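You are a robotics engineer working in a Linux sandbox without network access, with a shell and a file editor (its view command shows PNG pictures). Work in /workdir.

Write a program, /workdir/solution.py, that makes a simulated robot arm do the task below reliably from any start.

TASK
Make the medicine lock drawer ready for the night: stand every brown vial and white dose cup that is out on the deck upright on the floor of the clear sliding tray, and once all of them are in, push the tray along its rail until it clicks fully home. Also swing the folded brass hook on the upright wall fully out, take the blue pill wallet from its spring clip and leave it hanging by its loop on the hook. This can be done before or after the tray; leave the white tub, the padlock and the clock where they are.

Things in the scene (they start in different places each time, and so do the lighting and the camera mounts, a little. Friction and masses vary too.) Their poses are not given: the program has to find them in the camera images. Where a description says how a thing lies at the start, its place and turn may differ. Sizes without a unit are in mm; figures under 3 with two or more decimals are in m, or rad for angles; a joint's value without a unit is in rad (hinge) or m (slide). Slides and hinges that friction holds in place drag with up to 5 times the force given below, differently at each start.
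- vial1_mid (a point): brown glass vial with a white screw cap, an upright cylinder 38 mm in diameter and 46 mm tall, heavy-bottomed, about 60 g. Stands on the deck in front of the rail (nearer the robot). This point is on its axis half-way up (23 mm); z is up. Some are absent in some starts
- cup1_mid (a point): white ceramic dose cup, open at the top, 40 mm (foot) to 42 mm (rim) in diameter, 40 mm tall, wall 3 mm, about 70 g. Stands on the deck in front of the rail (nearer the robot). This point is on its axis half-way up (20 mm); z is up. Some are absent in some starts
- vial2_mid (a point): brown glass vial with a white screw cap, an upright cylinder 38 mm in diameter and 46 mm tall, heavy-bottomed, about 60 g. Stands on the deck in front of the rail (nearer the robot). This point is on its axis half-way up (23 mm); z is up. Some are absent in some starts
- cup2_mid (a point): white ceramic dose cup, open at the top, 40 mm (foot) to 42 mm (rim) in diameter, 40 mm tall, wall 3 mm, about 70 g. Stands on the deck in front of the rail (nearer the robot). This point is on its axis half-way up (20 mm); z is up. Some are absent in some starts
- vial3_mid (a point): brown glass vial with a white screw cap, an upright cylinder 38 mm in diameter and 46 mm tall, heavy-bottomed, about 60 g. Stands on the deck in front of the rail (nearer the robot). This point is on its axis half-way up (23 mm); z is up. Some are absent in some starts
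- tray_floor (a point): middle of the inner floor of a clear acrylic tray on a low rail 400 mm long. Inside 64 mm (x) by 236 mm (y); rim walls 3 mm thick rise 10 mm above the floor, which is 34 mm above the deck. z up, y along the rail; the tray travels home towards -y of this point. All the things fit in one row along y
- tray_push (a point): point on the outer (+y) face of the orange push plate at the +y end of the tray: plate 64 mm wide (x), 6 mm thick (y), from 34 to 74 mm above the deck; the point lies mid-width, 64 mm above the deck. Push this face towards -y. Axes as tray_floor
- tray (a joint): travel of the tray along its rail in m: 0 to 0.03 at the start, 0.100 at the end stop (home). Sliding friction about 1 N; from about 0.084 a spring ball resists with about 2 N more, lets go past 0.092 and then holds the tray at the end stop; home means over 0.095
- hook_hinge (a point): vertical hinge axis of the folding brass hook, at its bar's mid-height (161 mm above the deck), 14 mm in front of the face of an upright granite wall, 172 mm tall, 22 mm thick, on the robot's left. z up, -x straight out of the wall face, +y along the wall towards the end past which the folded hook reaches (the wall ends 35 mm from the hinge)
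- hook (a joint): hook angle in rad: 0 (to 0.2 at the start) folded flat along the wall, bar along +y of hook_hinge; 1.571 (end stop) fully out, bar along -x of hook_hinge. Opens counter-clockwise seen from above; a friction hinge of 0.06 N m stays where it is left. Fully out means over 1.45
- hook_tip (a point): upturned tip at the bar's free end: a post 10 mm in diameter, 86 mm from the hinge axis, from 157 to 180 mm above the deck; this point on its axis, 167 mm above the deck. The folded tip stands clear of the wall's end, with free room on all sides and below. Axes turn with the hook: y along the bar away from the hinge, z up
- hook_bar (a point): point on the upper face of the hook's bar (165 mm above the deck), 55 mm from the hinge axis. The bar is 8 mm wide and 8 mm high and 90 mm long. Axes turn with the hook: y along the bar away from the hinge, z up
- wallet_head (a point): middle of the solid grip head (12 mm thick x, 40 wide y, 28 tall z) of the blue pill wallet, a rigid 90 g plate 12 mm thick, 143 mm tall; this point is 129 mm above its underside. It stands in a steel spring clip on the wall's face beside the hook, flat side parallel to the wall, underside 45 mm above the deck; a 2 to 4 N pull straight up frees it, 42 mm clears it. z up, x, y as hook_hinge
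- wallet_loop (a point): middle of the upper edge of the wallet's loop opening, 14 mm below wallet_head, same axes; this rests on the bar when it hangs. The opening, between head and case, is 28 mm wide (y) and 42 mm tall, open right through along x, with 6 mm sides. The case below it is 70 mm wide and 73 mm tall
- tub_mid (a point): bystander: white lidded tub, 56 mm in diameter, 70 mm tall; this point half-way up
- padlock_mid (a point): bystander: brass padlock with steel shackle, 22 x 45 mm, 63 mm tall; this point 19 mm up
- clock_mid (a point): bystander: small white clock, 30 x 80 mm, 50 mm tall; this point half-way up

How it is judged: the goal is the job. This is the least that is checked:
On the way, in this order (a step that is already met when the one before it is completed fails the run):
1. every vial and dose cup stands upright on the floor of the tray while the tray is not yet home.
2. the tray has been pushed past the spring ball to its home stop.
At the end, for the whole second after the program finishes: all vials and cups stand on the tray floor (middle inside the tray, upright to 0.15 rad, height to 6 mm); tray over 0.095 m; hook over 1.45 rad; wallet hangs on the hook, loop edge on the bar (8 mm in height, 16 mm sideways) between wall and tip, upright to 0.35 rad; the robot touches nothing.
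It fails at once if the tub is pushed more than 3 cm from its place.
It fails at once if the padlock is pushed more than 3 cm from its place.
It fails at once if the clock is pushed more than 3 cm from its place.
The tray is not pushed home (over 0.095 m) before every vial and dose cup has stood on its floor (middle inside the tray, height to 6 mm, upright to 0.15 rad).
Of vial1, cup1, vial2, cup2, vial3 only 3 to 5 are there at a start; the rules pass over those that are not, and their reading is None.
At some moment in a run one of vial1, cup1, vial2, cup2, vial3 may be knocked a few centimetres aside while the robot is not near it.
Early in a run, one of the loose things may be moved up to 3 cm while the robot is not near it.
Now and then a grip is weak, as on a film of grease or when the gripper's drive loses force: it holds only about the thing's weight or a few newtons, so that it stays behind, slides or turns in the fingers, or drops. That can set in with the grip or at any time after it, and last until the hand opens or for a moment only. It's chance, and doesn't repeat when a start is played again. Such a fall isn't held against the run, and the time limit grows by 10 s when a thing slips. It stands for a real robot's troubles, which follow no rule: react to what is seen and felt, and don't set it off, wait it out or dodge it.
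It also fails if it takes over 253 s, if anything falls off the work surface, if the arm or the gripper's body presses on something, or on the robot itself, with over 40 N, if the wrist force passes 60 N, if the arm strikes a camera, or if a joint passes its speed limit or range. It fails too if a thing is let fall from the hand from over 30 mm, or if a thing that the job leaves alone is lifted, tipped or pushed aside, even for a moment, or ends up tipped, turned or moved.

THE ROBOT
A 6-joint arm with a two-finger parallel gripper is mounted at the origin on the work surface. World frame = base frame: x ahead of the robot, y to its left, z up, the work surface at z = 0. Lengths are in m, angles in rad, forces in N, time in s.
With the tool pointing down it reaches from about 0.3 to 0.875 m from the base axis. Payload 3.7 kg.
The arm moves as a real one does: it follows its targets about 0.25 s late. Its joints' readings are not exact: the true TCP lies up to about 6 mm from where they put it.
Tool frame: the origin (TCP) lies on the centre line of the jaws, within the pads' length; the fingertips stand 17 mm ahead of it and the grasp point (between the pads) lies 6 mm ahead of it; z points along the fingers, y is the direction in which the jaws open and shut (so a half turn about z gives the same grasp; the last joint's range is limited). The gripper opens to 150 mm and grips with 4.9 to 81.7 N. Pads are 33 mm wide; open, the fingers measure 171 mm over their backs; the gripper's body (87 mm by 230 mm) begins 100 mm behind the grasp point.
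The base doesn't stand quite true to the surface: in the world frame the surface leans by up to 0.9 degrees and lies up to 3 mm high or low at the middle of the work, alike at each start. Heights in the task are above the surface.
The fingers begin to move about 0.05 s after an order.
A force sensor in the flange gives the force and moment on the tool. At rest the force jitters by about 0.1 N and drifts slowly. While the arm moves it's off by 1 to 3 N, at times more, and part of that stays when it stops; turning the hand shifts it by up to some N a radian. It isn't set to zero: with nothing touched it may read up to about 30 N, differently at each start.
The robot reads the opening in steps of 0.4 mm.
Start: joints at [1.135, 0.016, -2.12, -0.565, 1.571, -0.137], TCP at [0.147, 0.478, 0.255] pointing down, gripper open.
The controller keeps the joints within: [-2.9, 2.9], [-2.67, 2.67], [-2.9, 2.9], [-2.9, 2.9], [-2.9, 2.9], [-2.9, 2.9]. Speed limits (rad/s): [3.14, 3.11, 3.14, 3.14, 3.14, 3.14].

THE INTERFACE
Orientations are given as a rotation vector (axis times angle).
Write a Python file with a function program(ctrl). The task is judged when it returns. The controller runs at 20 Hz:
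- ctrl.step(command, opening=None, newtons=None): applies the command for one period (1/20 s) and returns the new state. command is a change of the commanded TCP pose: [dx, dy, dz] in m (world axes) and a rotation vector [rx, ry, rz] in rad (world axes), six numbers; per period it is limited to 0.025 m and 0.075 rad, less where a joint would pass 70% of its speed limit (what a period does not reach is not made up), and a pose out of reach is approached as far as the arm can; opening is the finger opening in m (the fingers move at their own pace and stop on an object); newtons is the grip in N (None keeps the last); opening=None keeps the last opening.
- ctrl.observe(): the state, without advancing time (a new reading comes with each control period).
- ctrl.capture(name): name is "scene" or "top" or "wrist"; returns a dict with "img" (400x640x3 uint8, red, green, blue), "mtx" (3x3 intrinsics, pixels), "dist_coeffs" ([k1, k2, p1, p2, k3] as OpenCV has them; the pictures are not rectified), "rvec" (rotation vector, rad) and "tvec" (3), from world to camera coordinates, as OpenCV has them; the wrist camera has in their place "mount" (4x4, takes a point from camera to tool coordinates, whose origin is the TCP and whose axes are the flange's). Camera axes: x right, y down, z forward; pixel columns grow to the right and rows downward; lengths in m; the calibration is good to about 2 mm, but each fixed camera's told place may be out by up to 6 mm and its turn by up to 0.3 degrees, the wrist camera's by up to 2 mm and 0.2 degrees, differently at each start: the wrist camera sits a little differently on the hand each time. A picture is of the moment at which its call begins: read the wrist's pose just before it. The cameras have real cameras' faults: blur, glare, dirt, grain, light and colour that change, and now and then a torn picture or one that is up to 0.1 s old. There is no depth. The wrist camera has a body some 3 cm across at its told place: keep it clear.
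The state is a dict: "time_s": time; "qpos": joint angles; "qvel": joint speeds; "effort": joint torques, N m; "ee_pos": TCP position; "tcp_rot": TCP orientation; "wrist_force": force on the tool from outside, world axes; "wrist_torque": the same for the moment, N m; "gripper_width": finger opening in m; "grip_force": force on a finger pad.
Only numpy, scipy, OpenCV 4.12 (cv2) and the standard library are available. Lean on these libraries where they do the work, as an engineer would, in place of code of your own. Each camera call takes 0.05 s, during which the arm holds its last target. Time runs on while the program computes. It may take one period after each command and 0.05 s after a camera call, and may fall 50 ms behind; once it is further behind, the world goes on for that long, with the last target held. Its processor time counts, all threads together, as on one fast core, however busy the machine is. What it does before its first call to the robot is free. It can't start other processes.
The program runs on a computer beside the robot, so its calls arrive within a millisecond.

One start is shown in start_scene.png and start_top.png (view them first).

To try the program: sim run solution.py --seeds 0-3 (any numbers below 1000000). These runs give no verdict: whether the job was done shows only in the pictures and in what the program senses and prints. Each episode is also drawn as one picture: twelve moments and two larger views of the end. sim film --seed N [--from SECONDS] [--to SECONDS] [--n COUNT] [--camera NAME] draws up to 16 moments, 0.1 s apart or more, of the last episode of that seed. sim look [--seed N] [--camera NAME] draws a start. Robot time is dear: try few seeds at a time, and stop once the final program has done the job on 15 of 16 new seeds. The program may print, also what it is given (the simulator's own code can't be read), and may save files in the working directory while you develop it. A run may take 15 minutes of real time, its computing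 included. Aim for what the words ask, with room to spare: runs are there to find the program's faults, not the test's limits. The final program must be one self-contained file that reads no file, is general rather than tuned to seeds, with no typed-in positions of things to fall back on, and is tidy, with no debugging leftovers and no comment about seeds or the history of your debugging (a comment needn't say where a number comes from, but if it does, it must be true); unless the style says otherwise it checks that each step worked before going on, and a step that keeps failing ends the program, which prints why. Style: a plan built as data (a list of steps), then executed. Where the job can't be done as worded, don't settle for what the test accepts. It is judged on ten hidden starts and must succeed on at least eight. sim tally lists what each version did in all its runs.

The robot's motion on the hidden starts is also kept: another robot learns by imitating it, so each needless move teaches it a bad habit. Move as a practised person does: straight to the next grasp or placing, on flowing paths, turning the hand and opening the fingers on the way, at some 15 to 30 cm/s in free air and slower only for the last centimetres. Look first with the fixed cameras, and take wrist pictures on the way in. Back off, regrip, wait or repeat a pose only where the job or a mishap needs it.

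View /workdir/start_scene.png

View /workdir/start_top.png

```bash
cd /workdir; ls -la; sim --help; sim run --help; sim look --help; sim film --help; nproc; python3 -c "import cv2,scipy,numpy;print(cv2.__version__,scipy.__version__,numpy.__version__)"; pip list 2>/dev/null
```

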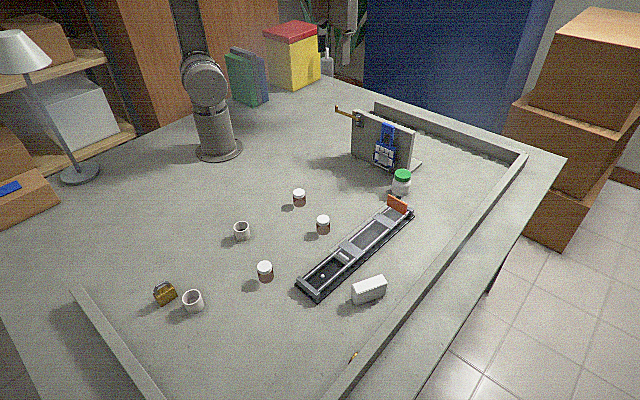

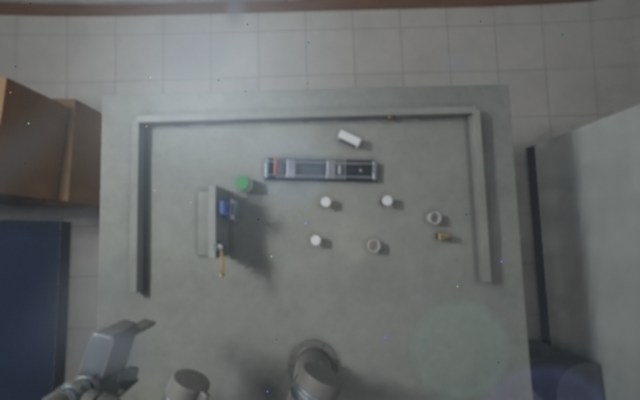

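```text
total 832
drwxr-xr-x  3 agent agent   4096 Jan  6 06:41 .
drwxr-xr-x 23 root  root    4096 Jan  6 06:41 ..
drwxr-xr-x  2 agent agent   4096 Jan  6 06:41 pics
-rw-r--r--  1 agent agent 624046 Jan  1  1970 start_scene.png
-rw-r--r--  1 agent agent 210656 Jan  1  1970 start_top.png
usage: sim [-h] {run,look,film,tally} ...

positional arguments:
  {run,look,film,tally}

options:
  -h, --help            show this help message and exit
usage: sim run [-h] [--seeds SEEDS] [--film] program

positional arguments:
  program

options:
  -h, --help     show this help message and exit
  --seeds SEEDS
  --film
usage: sim look [-h] [--seed SEED] [--camera CAMERA]

options:
  -h, --help       show this help message and exit
  --seed SEED
  --camera CAMERA
usage: sim film [-h] [--seed SEED] [--from START] [--to STOP] [--n N]
                [--camera CAMERA]

options:
  -h, --help       show this help message and exit
  --seed SEED
  --from START
  --to STOP
  --n N
  --camera CAMERA
4
4.12.0 1.16.1 2.3.5
```

```bash
cd /workdir; mkdir -p d; cat > probe.py <<'E'
import numpy as np, cv2, pickle, glob
def program(ctrl):
    n=len(glob.glob('d/start_*.pkl'))
    s=ctrl.observe()
    out={'s':s}
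    for c in ['scene','top','wrist']:
        out[c]=[ctrl.capture(c) for _ in range(3)]
    pickle.dump(out,open('d/start_%02d.pkl'%n,'wb'))
    np.set_printoptions(precision=4,suppress=True)
    if n==0:
        print(s)
    for c in ['scene','top','wrist']:
        print(c,{k:v for k,v in out[c][0].items() if k!='img'})
E
sim run probe.py --seeds 0-1; ls pics d
```

```text
seed 0: ran (1.75 s)
  peaks (forces smoothed over 0.04 s; joint_speed as a share of its limit): {'wrist_N': 0.02, 'joint_speed': 0.0}
  printed:
    {'time_s': 0.0, 'qpos': array([ 1.1352,  0.0162, -2.1205, -0.5643,  1.5708, -0.1368]), 'qvel': array([ 0.0014, -0.0037, -0.0031, -0.0018, -0.0022,  0.    ]), 'effort': array([ -0.0084, -20.6703,  16.8764,  -4.8032,  -0.0055,   0.0116]), 'ee_pos': array([0.1469, 0.4774, 0.2549]), 'tcp_rot': array([ 2.5267,  1.8656, -0.0022]), 'wrist_force': array([  8.9513,  17.4138, -29.1815]), 'wrist_torque': array([ 0.4477, -0.5457, -0.1869]), 'grip_force': 0.0, 'gripper_width': 0.150154}
    scene {'mtx': array([[366.18,   0.  , 321.49],
           [  0.  , 366.23, 195.12],
           [  0.  ,   0.  ,   1.  ]]), 'dist_coeffs': array([-0.033 ,  0.0374,  0.0003, -0.0001, -0.013 ]), 'rvec': array([ 2.2126,  0.7884, -0.3556]), 'tvec': array([-0.398 , -0.164 ,  1.3373])}
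    top {'mtx': array([[355.1333,   0.    , 319.5   ],
           [  0.    , 355.1333, 199.5   ],
           [  0.    ,   0.    ,   1.    ]]), 'dist_coeffs': array([-0.05,  0.06,  0.  ,  0.  ,  0.  ]), 'rvec': array([ 2.1874, -2.2023,  0.091 ]), 'tvec': array([-0.042 ,  0.5613,  1.2229])}
    wrist {'mtx': array([[363.5556,   0.    , 319.5   ],
           [  0.    , 365.1222, 199.5   ],
           [  0.    ,   0.    ,   1.    ]]), 'dist_coeffs': array([-0.0518,  0.055 ,  0.    ,  0.    ,  0.    ]), 'mount': array([[-0.0008, -0.9776, -0.2104,  0.0683],
           [ 1.    , -0.001 ,  0.0008,  0.0048],
           [-0.001 , -0.2104,  0.9776, -0.1893],
           [ 0.    ,  0.    ,  0.    ,  1.    ]])}
seed 1: ran (1.75 s)
  peaks (forces smoothed over 0.04 s; joint_speed as a share of its limit): {'wrist_N': 0.02, 'joint_speed': 0.0}
  printed:
    {'time_s': 0.0, 'qpos': array([ 1.1352,  0.0162, -2.1205, -0.5643,  1.5708, -0.1368]), 'qvel': array([-0.0007, -0.0023, -0.0027, -0.0007,  0.0035,  0.0026]), 'effort': array([ -0.0022, -20.708 ,  16.8906,  -4.7989,   0.0262,   0.0268]), 'ee_pos': array([0.1469, 0.4774, 0.2548]), 'tcp_rot': array([ 2.5267,  1.8656, -0.0022]), 'wrist_force': array([  2.6511, -16.4518,  -7.5208]), 'wrist_torque': array([-0.1765,  0.0645, -0.1827]), 'grip_force': 0.0, 'gripper_width': 0.150154}
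    scene {'mtx': array([[366.18,   0.  , 321.49],
           [  0.  , 366.23, 195.12],
           [  0.  ,   0.  ,   1.  ]]), 'dist_coeffs': array([-0.033 ,  0.0374,  0.0003, -0.0001, -0.013 ]), 'rvec': array([ 2.1766,  0.7572, -0.3531]), 'tvec': array([-0.4106, -0.1455,  1.3254])}
    top {'mtx': array([[355.1333,   0.    , 319.5   ],
           [  0.    , 355.1333, 199.5   ],
           [  0.    ,   0.    ,   1.    ]]), 'dist_coeffs': array([-0.05,  0.06,  0.  ,  0.  ,  0.  ]), 'rvec': array([ 2.1661, -2.2092,  0.0974]), 'tvec': array([-0.02  ,  0.5578,  1.2399])}
    wrist {'mtx': array([[363.5556,   0.    , 319.5   ],
           [  0.    , 365.1222, 199.5   ],
           [  0.    ,   0.    ,   1.    ]]), 'dist_coeffs': array([-0.0518,  0.055 ,  0.    ,  0.    ,  0.    ]), 'mount': array([[-0.0008, -0.9776, -0.2104,  0.0683],
           [ 1.    , -0.001 ,  0.0008,  0.0048],
           [-0.001 , -0.2104,  0.9776, -0.1893],
           [ 0.    ,  0.    ,  0.    ,  1.    ]])}
2 run
d:
start_00.pkl

pics:
```

```bash
cd /workdir; ls -la . pics d; sed -i "s/n=len(glob.*/n=1/; s/open('d\/start_%02d.pkl'%n/open('d\/start_%06d.pkl'%int(abs(s['wrist_force'][0]*1e4))/; /print(c,/s/print.*/print(c,out[c][0].get('tvec'),s['wrist_force'])/" probe.py; rm d/*; sim run probe.py --seeds 0-11 | grep -E "seed|scene"; ls -la d pics; sim look --seed 0 --camera wrist
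```

```text
.:
total 840
drwxr-xr-x  4 agent agent   4096 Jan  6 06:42 .
drwxr-xr-x 23 root  root    4096 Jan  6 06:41 ..
drwxr-xr-x  2 agent agent   4096 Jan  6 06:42 d
drwxr-xr-x  2 agent agent   4096 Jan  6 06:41 pics
-rw-r--r--  1 agent agent    457 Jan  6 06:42 probe.py
-rw-r--r--  1 agent agent 624046 Jan  1  1970 start_scene.png
-rw-r--r--  1 agent agent 210656 Jan  1  1970 start_top.png

d:
total 6764
drwxr-xr-x 2 agent agent    4096 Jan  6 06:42 .
drwxr-xr-x 4 agent agent    4096 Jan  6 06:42 ..
-rw-r--r-- 1 agent agent 6916074 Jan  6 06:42 start_00.pkl

pics:
total 8
drwxr-xr-x 2 agent agent 4096 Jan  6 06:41 .
drwxr-xr-x 4 agent agent 4096 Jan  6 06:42 ..
seed 0: ran (1.75 s)
    scene [-0.398  -0.164   1.3373] [  8.9513  17.4138 -29.1815]
seed 1: ran (1.75 s)
    scene [-0.4106 -0.1455  1.3254] [  2.6511 -16.4518  -7.5208]
seed 2: ran (1.75 s)
    scene [-0.3953 -0.1762  1.3402] [ -0.6674  -6.3919 -25.003 ]
seed 3: ran (1.75 s)
    scene [-0.3951 -0.1812  1.3466] [ 8.174  -0.1153  0.6023]
seed 4: ran (1.75 s)
    scene [-0.3905 -0.1364  1.3401] [-20.2498  -1.6186  -6.1684]
seed 5: ran (1.75 s)
    scene [-0.4127 -0.1641  1.3348] [  4.072  -20.5138  -3.9796]
seed 6: ran (1.75 s)
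    scene [-0.4086 -0.1504  1.3352] [-9.1764 23.107   2.5895]
seed 7: ran (1.75 s)
    scene [-0.4091 -0.1503  1.3165] [  4.8432 -16.2408   1.8233]
seed 8: ran (1.75 s)
    scene [-0.372  -0.1527  1.3493] [-0.3084  0.9641 14.6206]
seed 9: ran (1.75 s)
    scene [-0.4228 -0.1381  1.3193] [ -9.0749  -6.0774 -13.0285]
seed 10: ran (1.75 s)
    scene [-0.4345 -0.1715  1.3158] [ 5.7486 30.0821 17.531 ]
seed 11: ran (1.75 s)
    scene [-0.3772 -0.1674  1.323 ] [-13.5583   8.6114 -10.2989]
d:
total 81080
drwxr-xr-x 2 agent agent    4096 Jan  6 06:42 .
drwxr-xr-x 4 agent agent    4096 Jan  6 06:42 ..
-rw-r--r-- 1 agent agent 6916074 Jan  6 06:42 start_003083.pkl
-rw-r--r-- 1 agent agent 6916074 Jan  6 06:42 start_006673.pkl
-rw-r--r-- 1 agent agent 6916074 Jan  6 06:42 start_026510.pkl
-rw-r--r-- 1 agent agent 6916074 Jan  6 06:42 start_040719.pkl
-rw-r--r-- 1 agent agent 6916074 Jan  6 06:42 start_048431.pkl
-rw-r--r-- 1 agent agent 6916074 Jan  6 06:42 start_057486.pkl
-rw-r--r-- 1 agent agent 6916074 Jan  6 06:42 start_081740.pkl
-rw-r--r-- 1 agent agent 6916074 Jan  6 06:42 start_089513.pkl
-rw-r--r-- 1 agent agent 6916074 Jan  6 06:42 start_090748.pkl
-rw-r--r-- 1 agent agent 6916074 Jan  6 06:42 start_091764.pkl
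-rw-r--r-- 1 agent agent 6916074 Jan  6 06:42 start_135583.pkl
-rw-r--r-- 1 agent agent 6916074 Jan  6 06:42 start_202497.pkl

pics:
total 8
drwxr-xr-x 2 agent agent 4096 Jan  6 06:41 .
drwxr-xr-x 4 agent agent 4096 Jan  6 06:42 ..
picture: /workdir/pics/look_1.png
```

```bash
cd /workdir; cd d; i=0; for f in 089513 026510 006673 081740 202497 040719 091764 048431 003083 090748 057486 135583; do mv start_$f.pkl s$i.pkl; i=$((i+1)); done; cd ..; mkdir -p v; cat > u.py <<'E'
import numpy as np, cv2, pickle
np.set_printoptions(precision=4,suppress=True,linewidth=160)
def L(i): return pickle.load(open(f'd/s{i}.pkl','rb'))
def ortho(c,z,x0=0.15,x1=0.9,y0=-0.55,y1=0.55,res=0.001,img=None):
    xs=np.arange(x1,x0,-res); ys=np.arange(y1,y0,-res)
    X,Y=np.meshgrid(xs,ys,indexing='ij')
    P=np.stack([X,Y,np.full_like(X,z)],-1).reshape(-1,3)
    uv=cv2.projectPoints(P,c['rvec'],c['tvec'],c['mtx'],c['dist_coeffs'])[0].reshape(*X.shape,2).astype(np.float32)
    return cv2.remap(c['img'] if img is None else img,uv[...,0],uv[...,1],cv2.INTER_CUBIC)
def save(n,im): cv2.imwrite('v/'+n+'.png',im[...,::-1])
def grid(ims,n):
    ims=list(ims)
    while len(ims)%n: ims.append(np.zeros_like(ims[0]))
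    return np.vstack([np.hstack(ims[i:i+n]) for i in range(0,len(ims),n)])
E
python3 -c "
from u import *
D=[L(i) for i in range(12)]
save('tops',grid([ortho(d['top'][0],0.04,res=0.0017) for d in D],3))
save('scenes',grid([d['scene'][0]['img'] for d in D],3))
for c in ['top','scene']:
  for d in D[:4]:
    k=d[c][0];R=cv2.Rodrigues(k['rvec'])[0];print(-R.T@k['tvec'])
"
```

View /workdir/v/tops.png

View /workdir/v/scenes.png

View /workdir/pics/look_1.png

```text
[ 0.4778 -0.0259  1.2584]
[ 0.4604 -0.015   1.2793]
[0.4718 0.002  1.2844]
[ 0.4849 -0.0148  1.2855]
[ 1.0059 -0.5833  0.7885]
[ 1.0085 -0.6052  0.7504]
[ 1.0251 -0.5773  0.7741]
[ 1.0243 -0.5927  0.7756]
```

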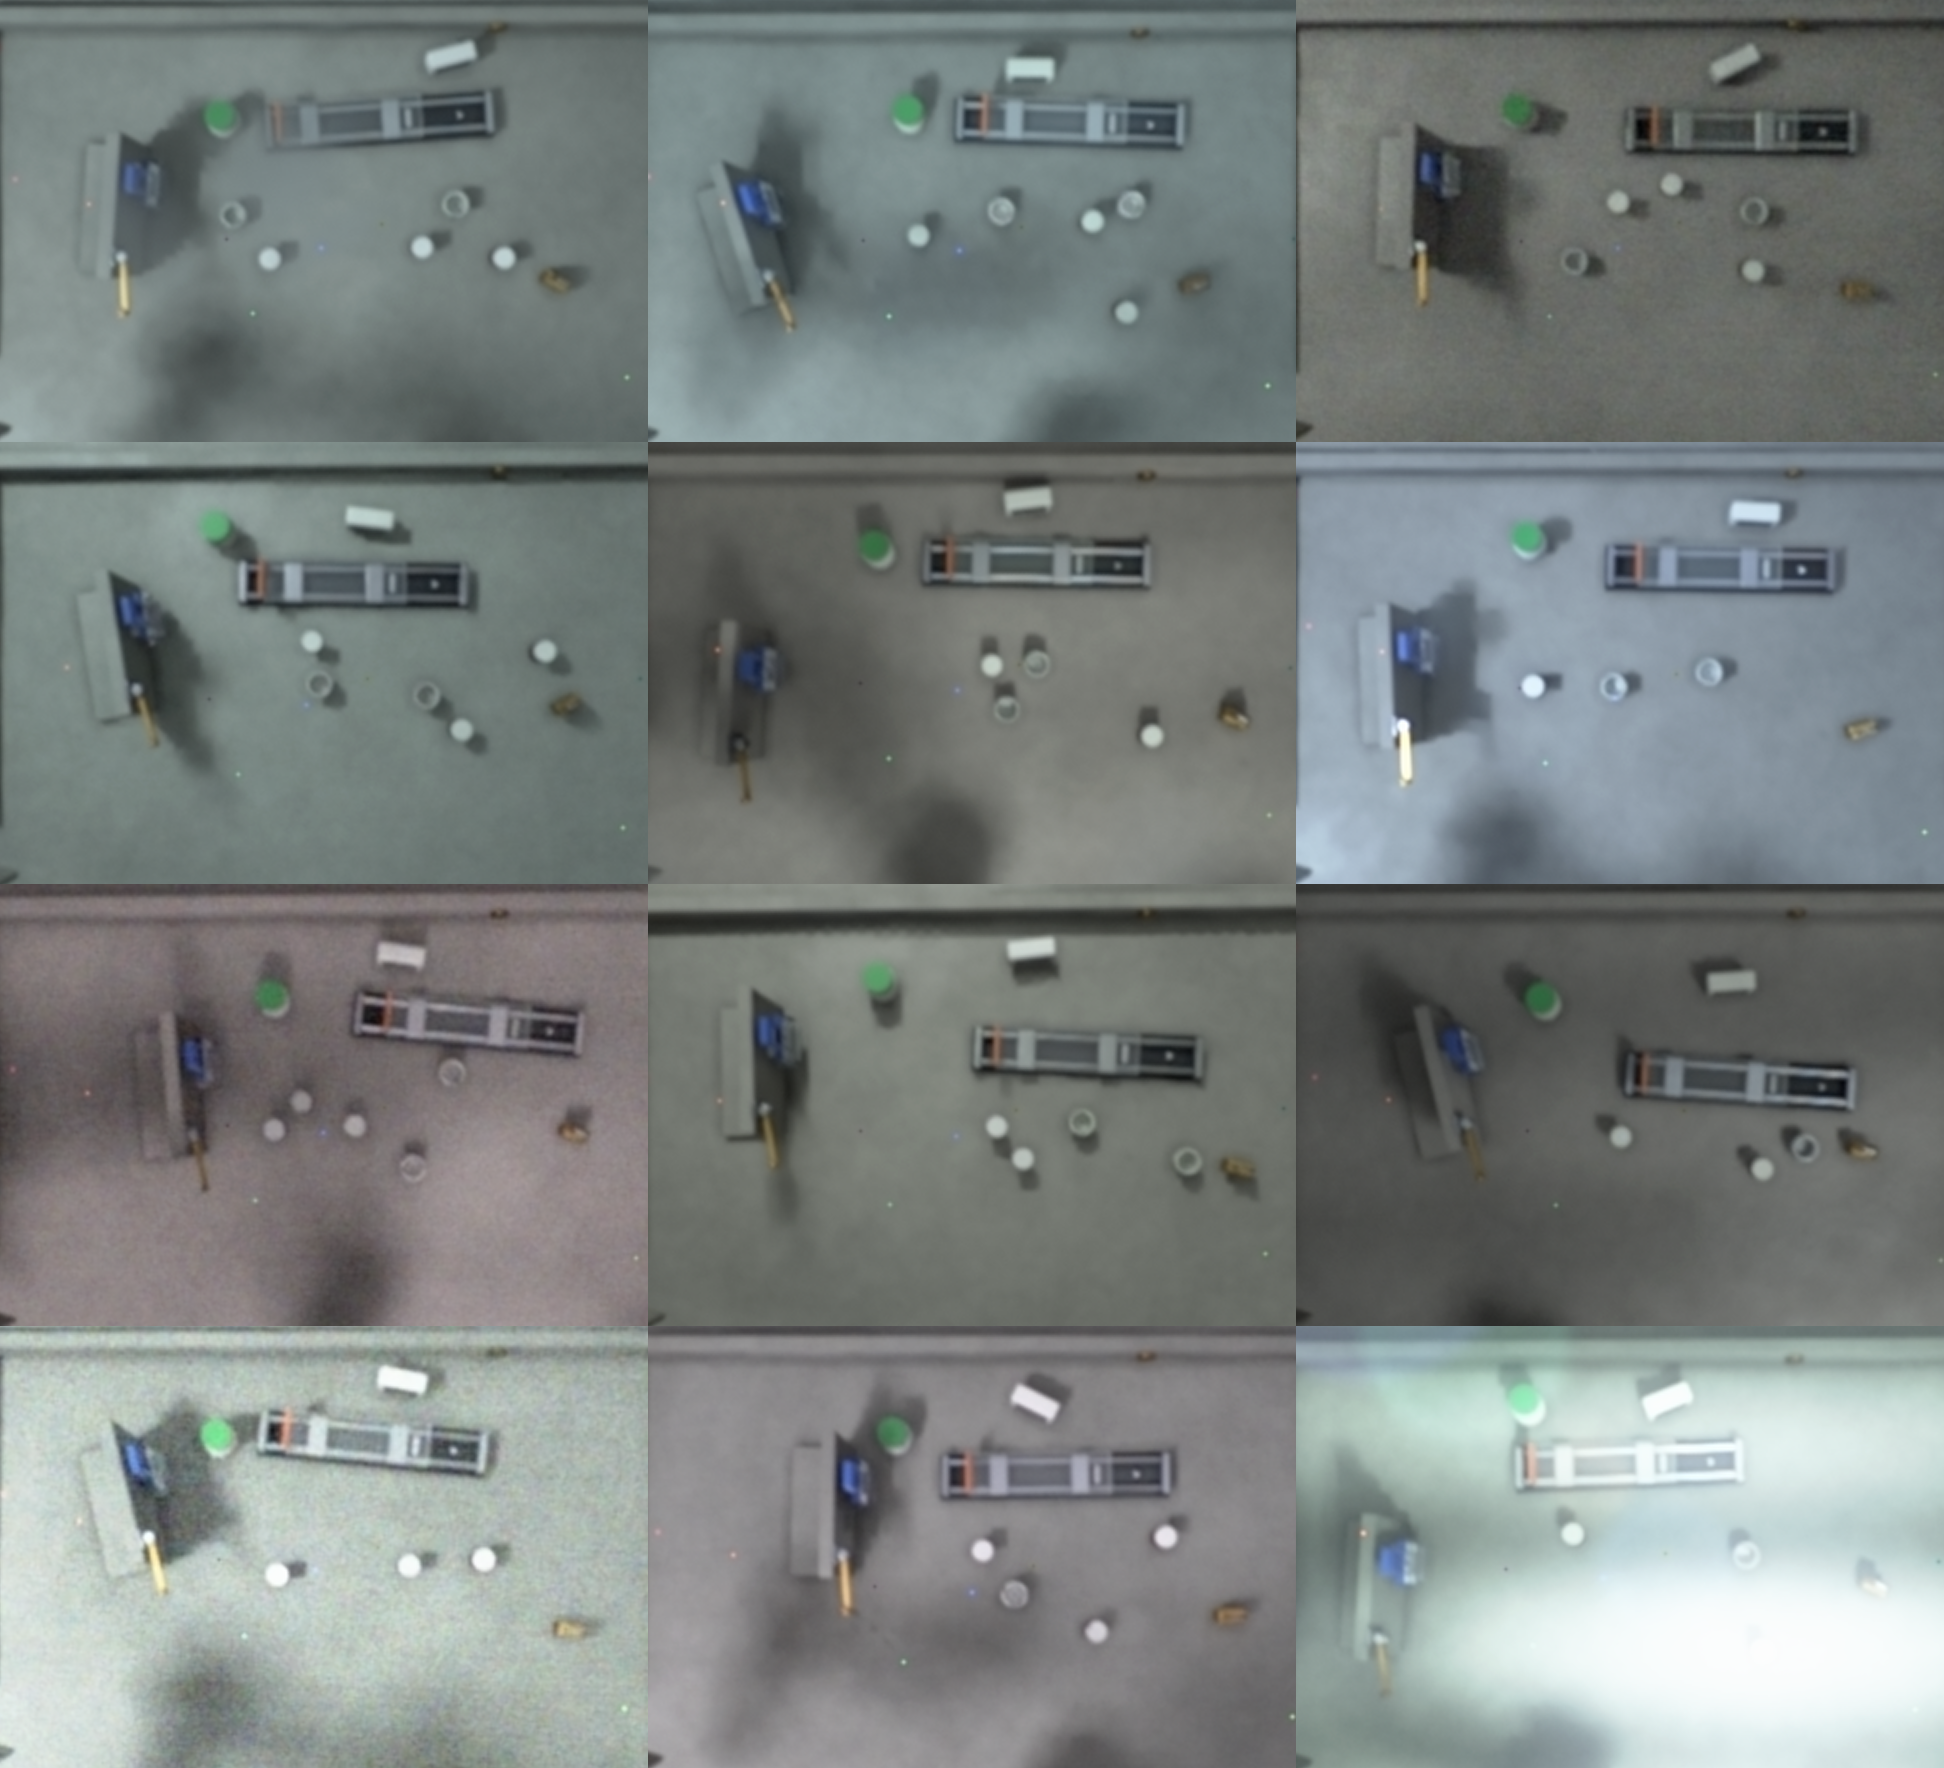

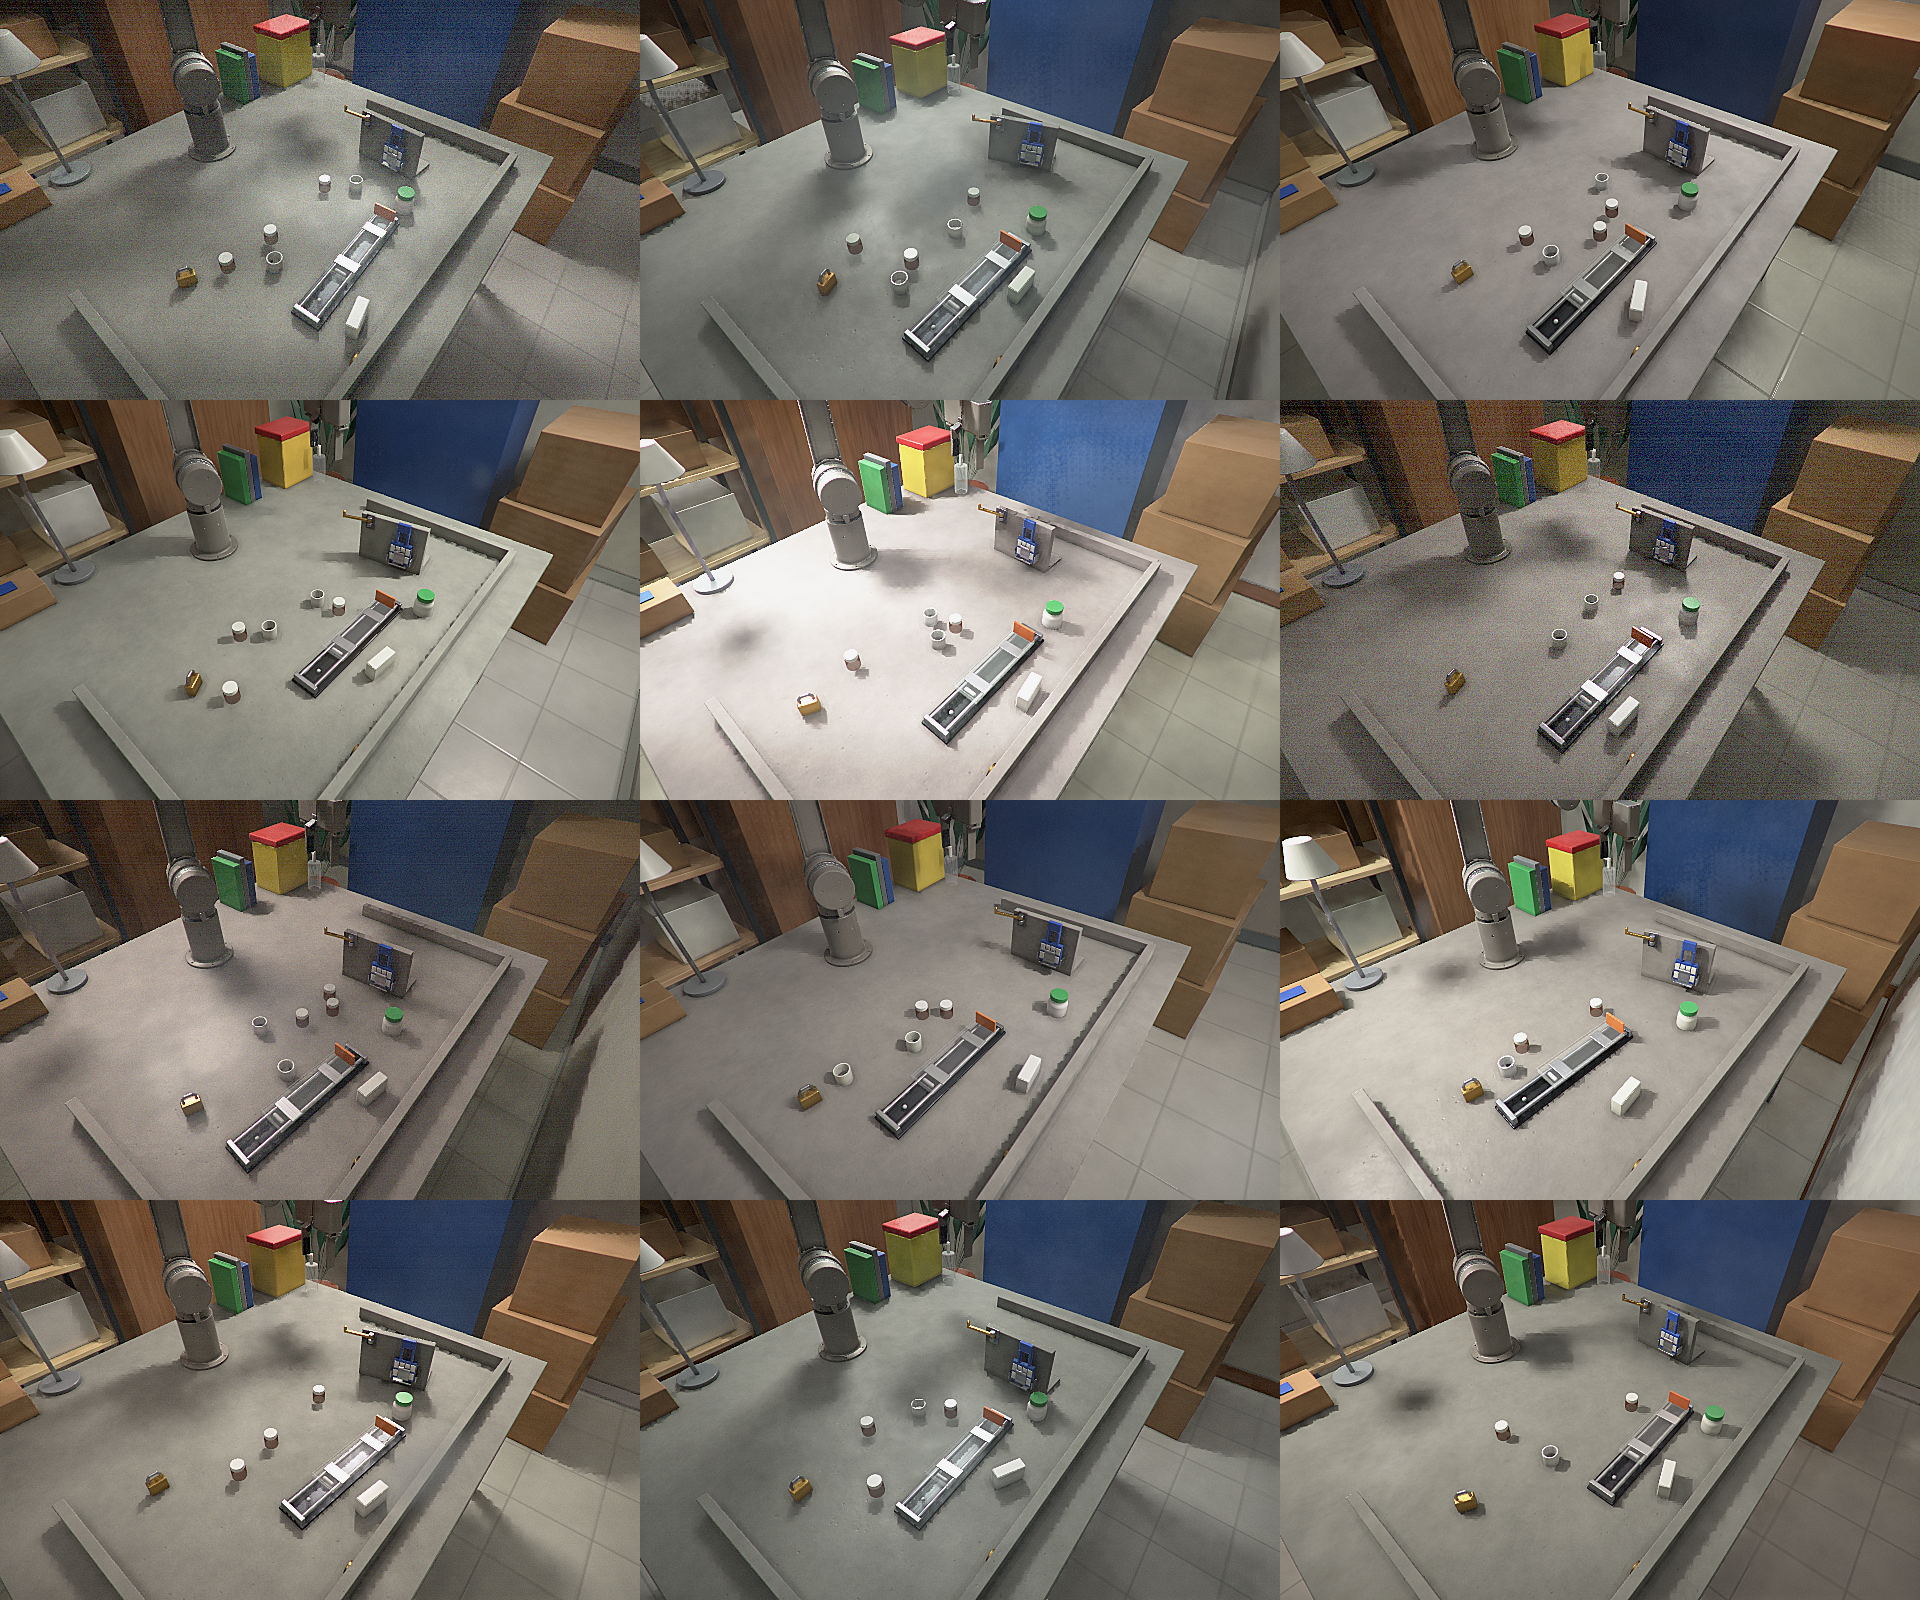

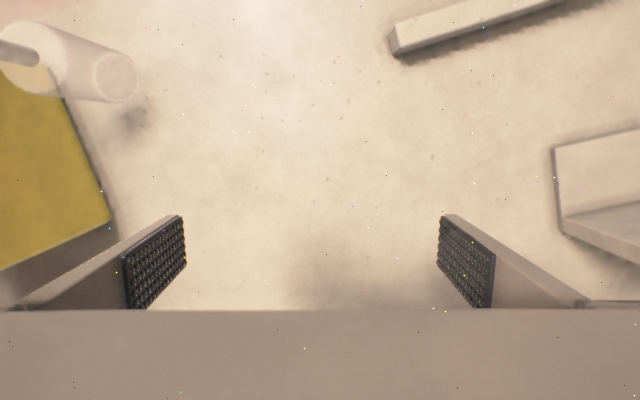

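```bash
cd /workdir; cat > probe2.py <<'E'
import numpy as np, cv2, pickle
from scipy.spatial.transform import Rotation as Rot
def RR(psi,tilt=0): return Rot.from_euler('z',psi)*Rot.from_euler('x',np.pi)*Rot.from_euler('y',tilt)
def program(ctrl):
    s=ctrl.observe(); P=s['ee_pos'].copy(); R=Rot.from_rotvec(s['tcp_rot']); log=[]; pics=[]
    def snap(tag):
        s=ctrl.observe(); c=ctrl.capture('wrist'); pics.append((tag,s,c))
    def go(p,psi,tilt=0,op=None,v=0.25,mv=False):
        nonlocal P,R
        p=np.array(p,float); R1=RR(psi,tilt); P0=P.copy(); R0=R; rv=(R1*R0.inv()).as_rotvec()
        n=int(max(np.linalg.norm(p-P)/v,np.linalg.norm(rv)/0.9)*1.5*20)+2
        for i in range(1,n+15):
            u=min(1,i/n); u=u*u*(3-2*u)
            p2=P0+u*(p-P0); R2=Rot.from_rotvec(u*rv)*R0
            s=ctrl.step(np.r_[p2-P,(R2*R.inv()).as_rotvec()],opening=op); P,R=p2,R2
            log.append((s,P.copy(),R.as_rotvec()))
            if mv and i%6==0: snap('mv')
        snap('st')
    h=np.pi/2
    go([0.38,0.34,0.30],h,op=0.04)
    go([0.42,0.33,0.23],h)
    go([0.55,0.31,0.25],h)
    go([0.55,0.31,0.25],np.pi)
    go([0.50,0.31,0.25],0)
    go([0.50,0.25,0.20],h,tilt=0.7)
    go([0.46,0.09,0.16],h,op=0.07,mv=True)
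    go([0.46,0.09,0.09],h)
    go([0.535,0.155,0.09],h)
    go([0.70,-0.02,0.20],h,mv=True)
    go([0.70,0.02,0.12],h)
    go([0.70,-0.15,0.14],h)
    go([0.62,-0.05,0.14],0,tilt=0.5,op=0)
    pickle.dump((log,pics),open('d/ex0.pkl','wb'))
E
sim run probe2.py --seeds 0; python3 -c "
from u import *
log,pics=pickle.load(open('d/ex0.pkl','rb'))
st=[c['img'] for t,s,c in pics if t=='st']
save('a',grid(st[:12],3))
for s,P,R in log[:60:2]: print(round(s['time_s'],2),P,s['ee_pos']-P,s['wrist_force'],s['gripper_width'])
print(log[-1])
"
```

View /workdir/v/a.png

```text
seed 0: ran (34.25 s)
  peaks (forces smoothed over 0.04 s; joint_speed as a share of its limit): {'wrist_N': 1.05, 'joint_speed': 0.52}
seed 0 drawn, picture: /workdir/pics/film_15_0.png
1 run
0.05 [0.1475 0.477  0.255 ] [-0.0006  0.0003 -0.0001] [  8.9676  17.3629 -29.1476] 0.150154
0.15 [0.1521 0.4744 0.2559] [-0.0051  0.003  -0.0009] [  8.8344  17.5913 -29.3195] 0.138873
0.25 [0.1606 0.4693 0.2575] [-0.0125  0.0077 -0.0019] [  8.2742  17.4559 -29.4969] 0.122146
0.35 [0.1725 0.4623 0.2598] [-0.0202  0.0127 -0.0031] [  8.0614  18.6355 -28.9319] 0.10464100000000001
0.45 [0.1873 0.4536 0.2627] [-0.0275  0.0171 -0.0045] [  8.2409  17.9011 -28.9767] 0.086747
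0.55 [0.2043 0.4435 0.266 ] [-0.0339  0.0209 -0.0058] [  7.7644  17.9678 -30.1111] 0.069242
0.65 [0.2231 0.4325 0.2696] [-0.0391  0.0242 -0.0068] [  7.6995  18.7456 -29.0132] 0.051348000000000005
0.75 [0.243  0.4208 0.2735] [-0.0433  0.0263 -0.008 ] [  6.9592  17.5004 -28.7041] 0.041623
0.85 [0.2635 0.4087 0.2774] [-0.0462  0.0278 -0.0089] [  7.9105  17.1062 -29.214 ] 0.040067000000000005
0.95 [0.2839 0.3966 0.2814] [-0.0475  0.0288 -0.0091] [  7.2284  17.0919 -29.6762] 0.040067000000000005
1.05 [0.3038 0.3849 0.2852] [-0.0474  0.0289 -0.0091] [  7.3933  17.8411 -29.2747] 0.040067000000000005
1.15 [0.3226 0.3738 0.2889] [-0.0461  0.0281 -0.0088] [  7.8516  17.8269 -29.4146] 0.040067000000000005
1.25 [0.3397 0.3638 0.2922] [-0.0434  0.0265 -0.008 ] [  7.0944  17.7742 -29.4673] 0.040067000000000005
1.35 [0.3544 0.3551 0.295 ] [-0.0394  0.0241 -0.0064] [  7.0091  18.0061 -30.032 ] 0.040067000000000005
1.45 [0.3664 0.348  0.2974] [-0.034   0.0208 -0.0052] [  7.0953  17.0279 -29.2264] 0.040067000000000005
1.55 [0.3749 0.343  0.299 ] [-0.0273  0.0166 -0.0039] [  7.0478  17.9601 -29.2178] 0.040067000000000005
1.65 [0.3794 0.3403 0.2999] [-0.0192  0.0117 -0.0023] [  7.4607  18.3075 -28.8579] 0.040067000000000005
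1.75 [0.38 0.34 0.3 ] [-0.0103  0.0063 -0.0006] [  7.5233  17.9693 -29.7345] 0.040067000000000005
1.85 [0.38 0.34 0.3 ] [-0.0046  0.0029  0.0003] [  7.3893  17.8482 -29.4464] 0.040067000000000005
1.95 [0.38 0.34 0.3 ] [-0.002   0.0015  0.0005] [  7.3012  17.9177 -29.3284] 0.040067000000000005
2.05 [0.38 0.34 0.3 ] [-0.001   0.001   0.0005] [  6.7984  17.7653 -29.6679] 0.040067000000000005
2.15 [0.38 0.34 0.3 ] [-0.0005  0.0008  0.0006] [  6.5147  18.1109 -29.8391] 0.040067000000000005
2.25 [0.38 0.34 0.3 ] [-0.0002  0.0007  0.0006] [  6.317   18.1463 -29.6443] 0.040067000000000005
2.35 [0.38 0.34 0.3 ] [-0.0001  0.0006  0.0006] [  6.486   17.8164 -29.3126] 0.040067000000000005
2.5 [0.3809 0.3398 0.2984] [-0.0008  0.0008  0.0022] [  6.3377  17.9363 -29.3008] 0.040067000000000005
2.6 [0.3873 0.3382 0.2872] [-0.0071  0.0023  0.0132] [  6.1892  17.9528 -29.2563] 0.040067000000000005
2.7 [0.3973 0.3357 0.2698] [-0.0145  0.0048  0.0286] [  6.1662  18.2078 -28.6113] 0.040067000000000005
2.8 [0.408 0.333 0.251] [-0.0198  0.0064  0.0385] [  6.8903  17.6433 -28.673 ] 0.040067000000000005
2.9 [0.4165 0.3309 0.2361] [-0.0205  0.0064  0.0388] [  7.0913  17.2323 -28.3234] 0.040067000000000005
3.0 [0.42 0.33 0.23] [-0.0151  0.0048  0.0283] [  6.5416  16.4402 -28.8416] 0.040067000000000005
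({'time_s': 32.9, 'qpos': array([ 2.3475,  0.4203, -1.7762,  0.4938,  1.2823, -1.5841]), 'qvel': array([ 0.0002,  0.0023, -0.0017,  0.0004, -0.0005, -0.001 ]), 'effort': array([ -2.5299, -21.3906,  13.9182,   0.1154,   0.0411,   0.2092]), 'ee_pos': array([-0.2084,  0.2202,  0.1627]), 'tcp_rot': array([-1.0391,  1.968 , -1.1688]), 'wrist_force': array([  4.9064,   4.7573, -28.7867]), 'wrist_torque': array([1.0193, 1.7472, 0.2129]), 'grip_force': 0.0, 'gripper_width': 0.000389}, array([ 0.62, -0.05,  0.14]), array([ 3.0439, -0.    ,  0.7772]))
```

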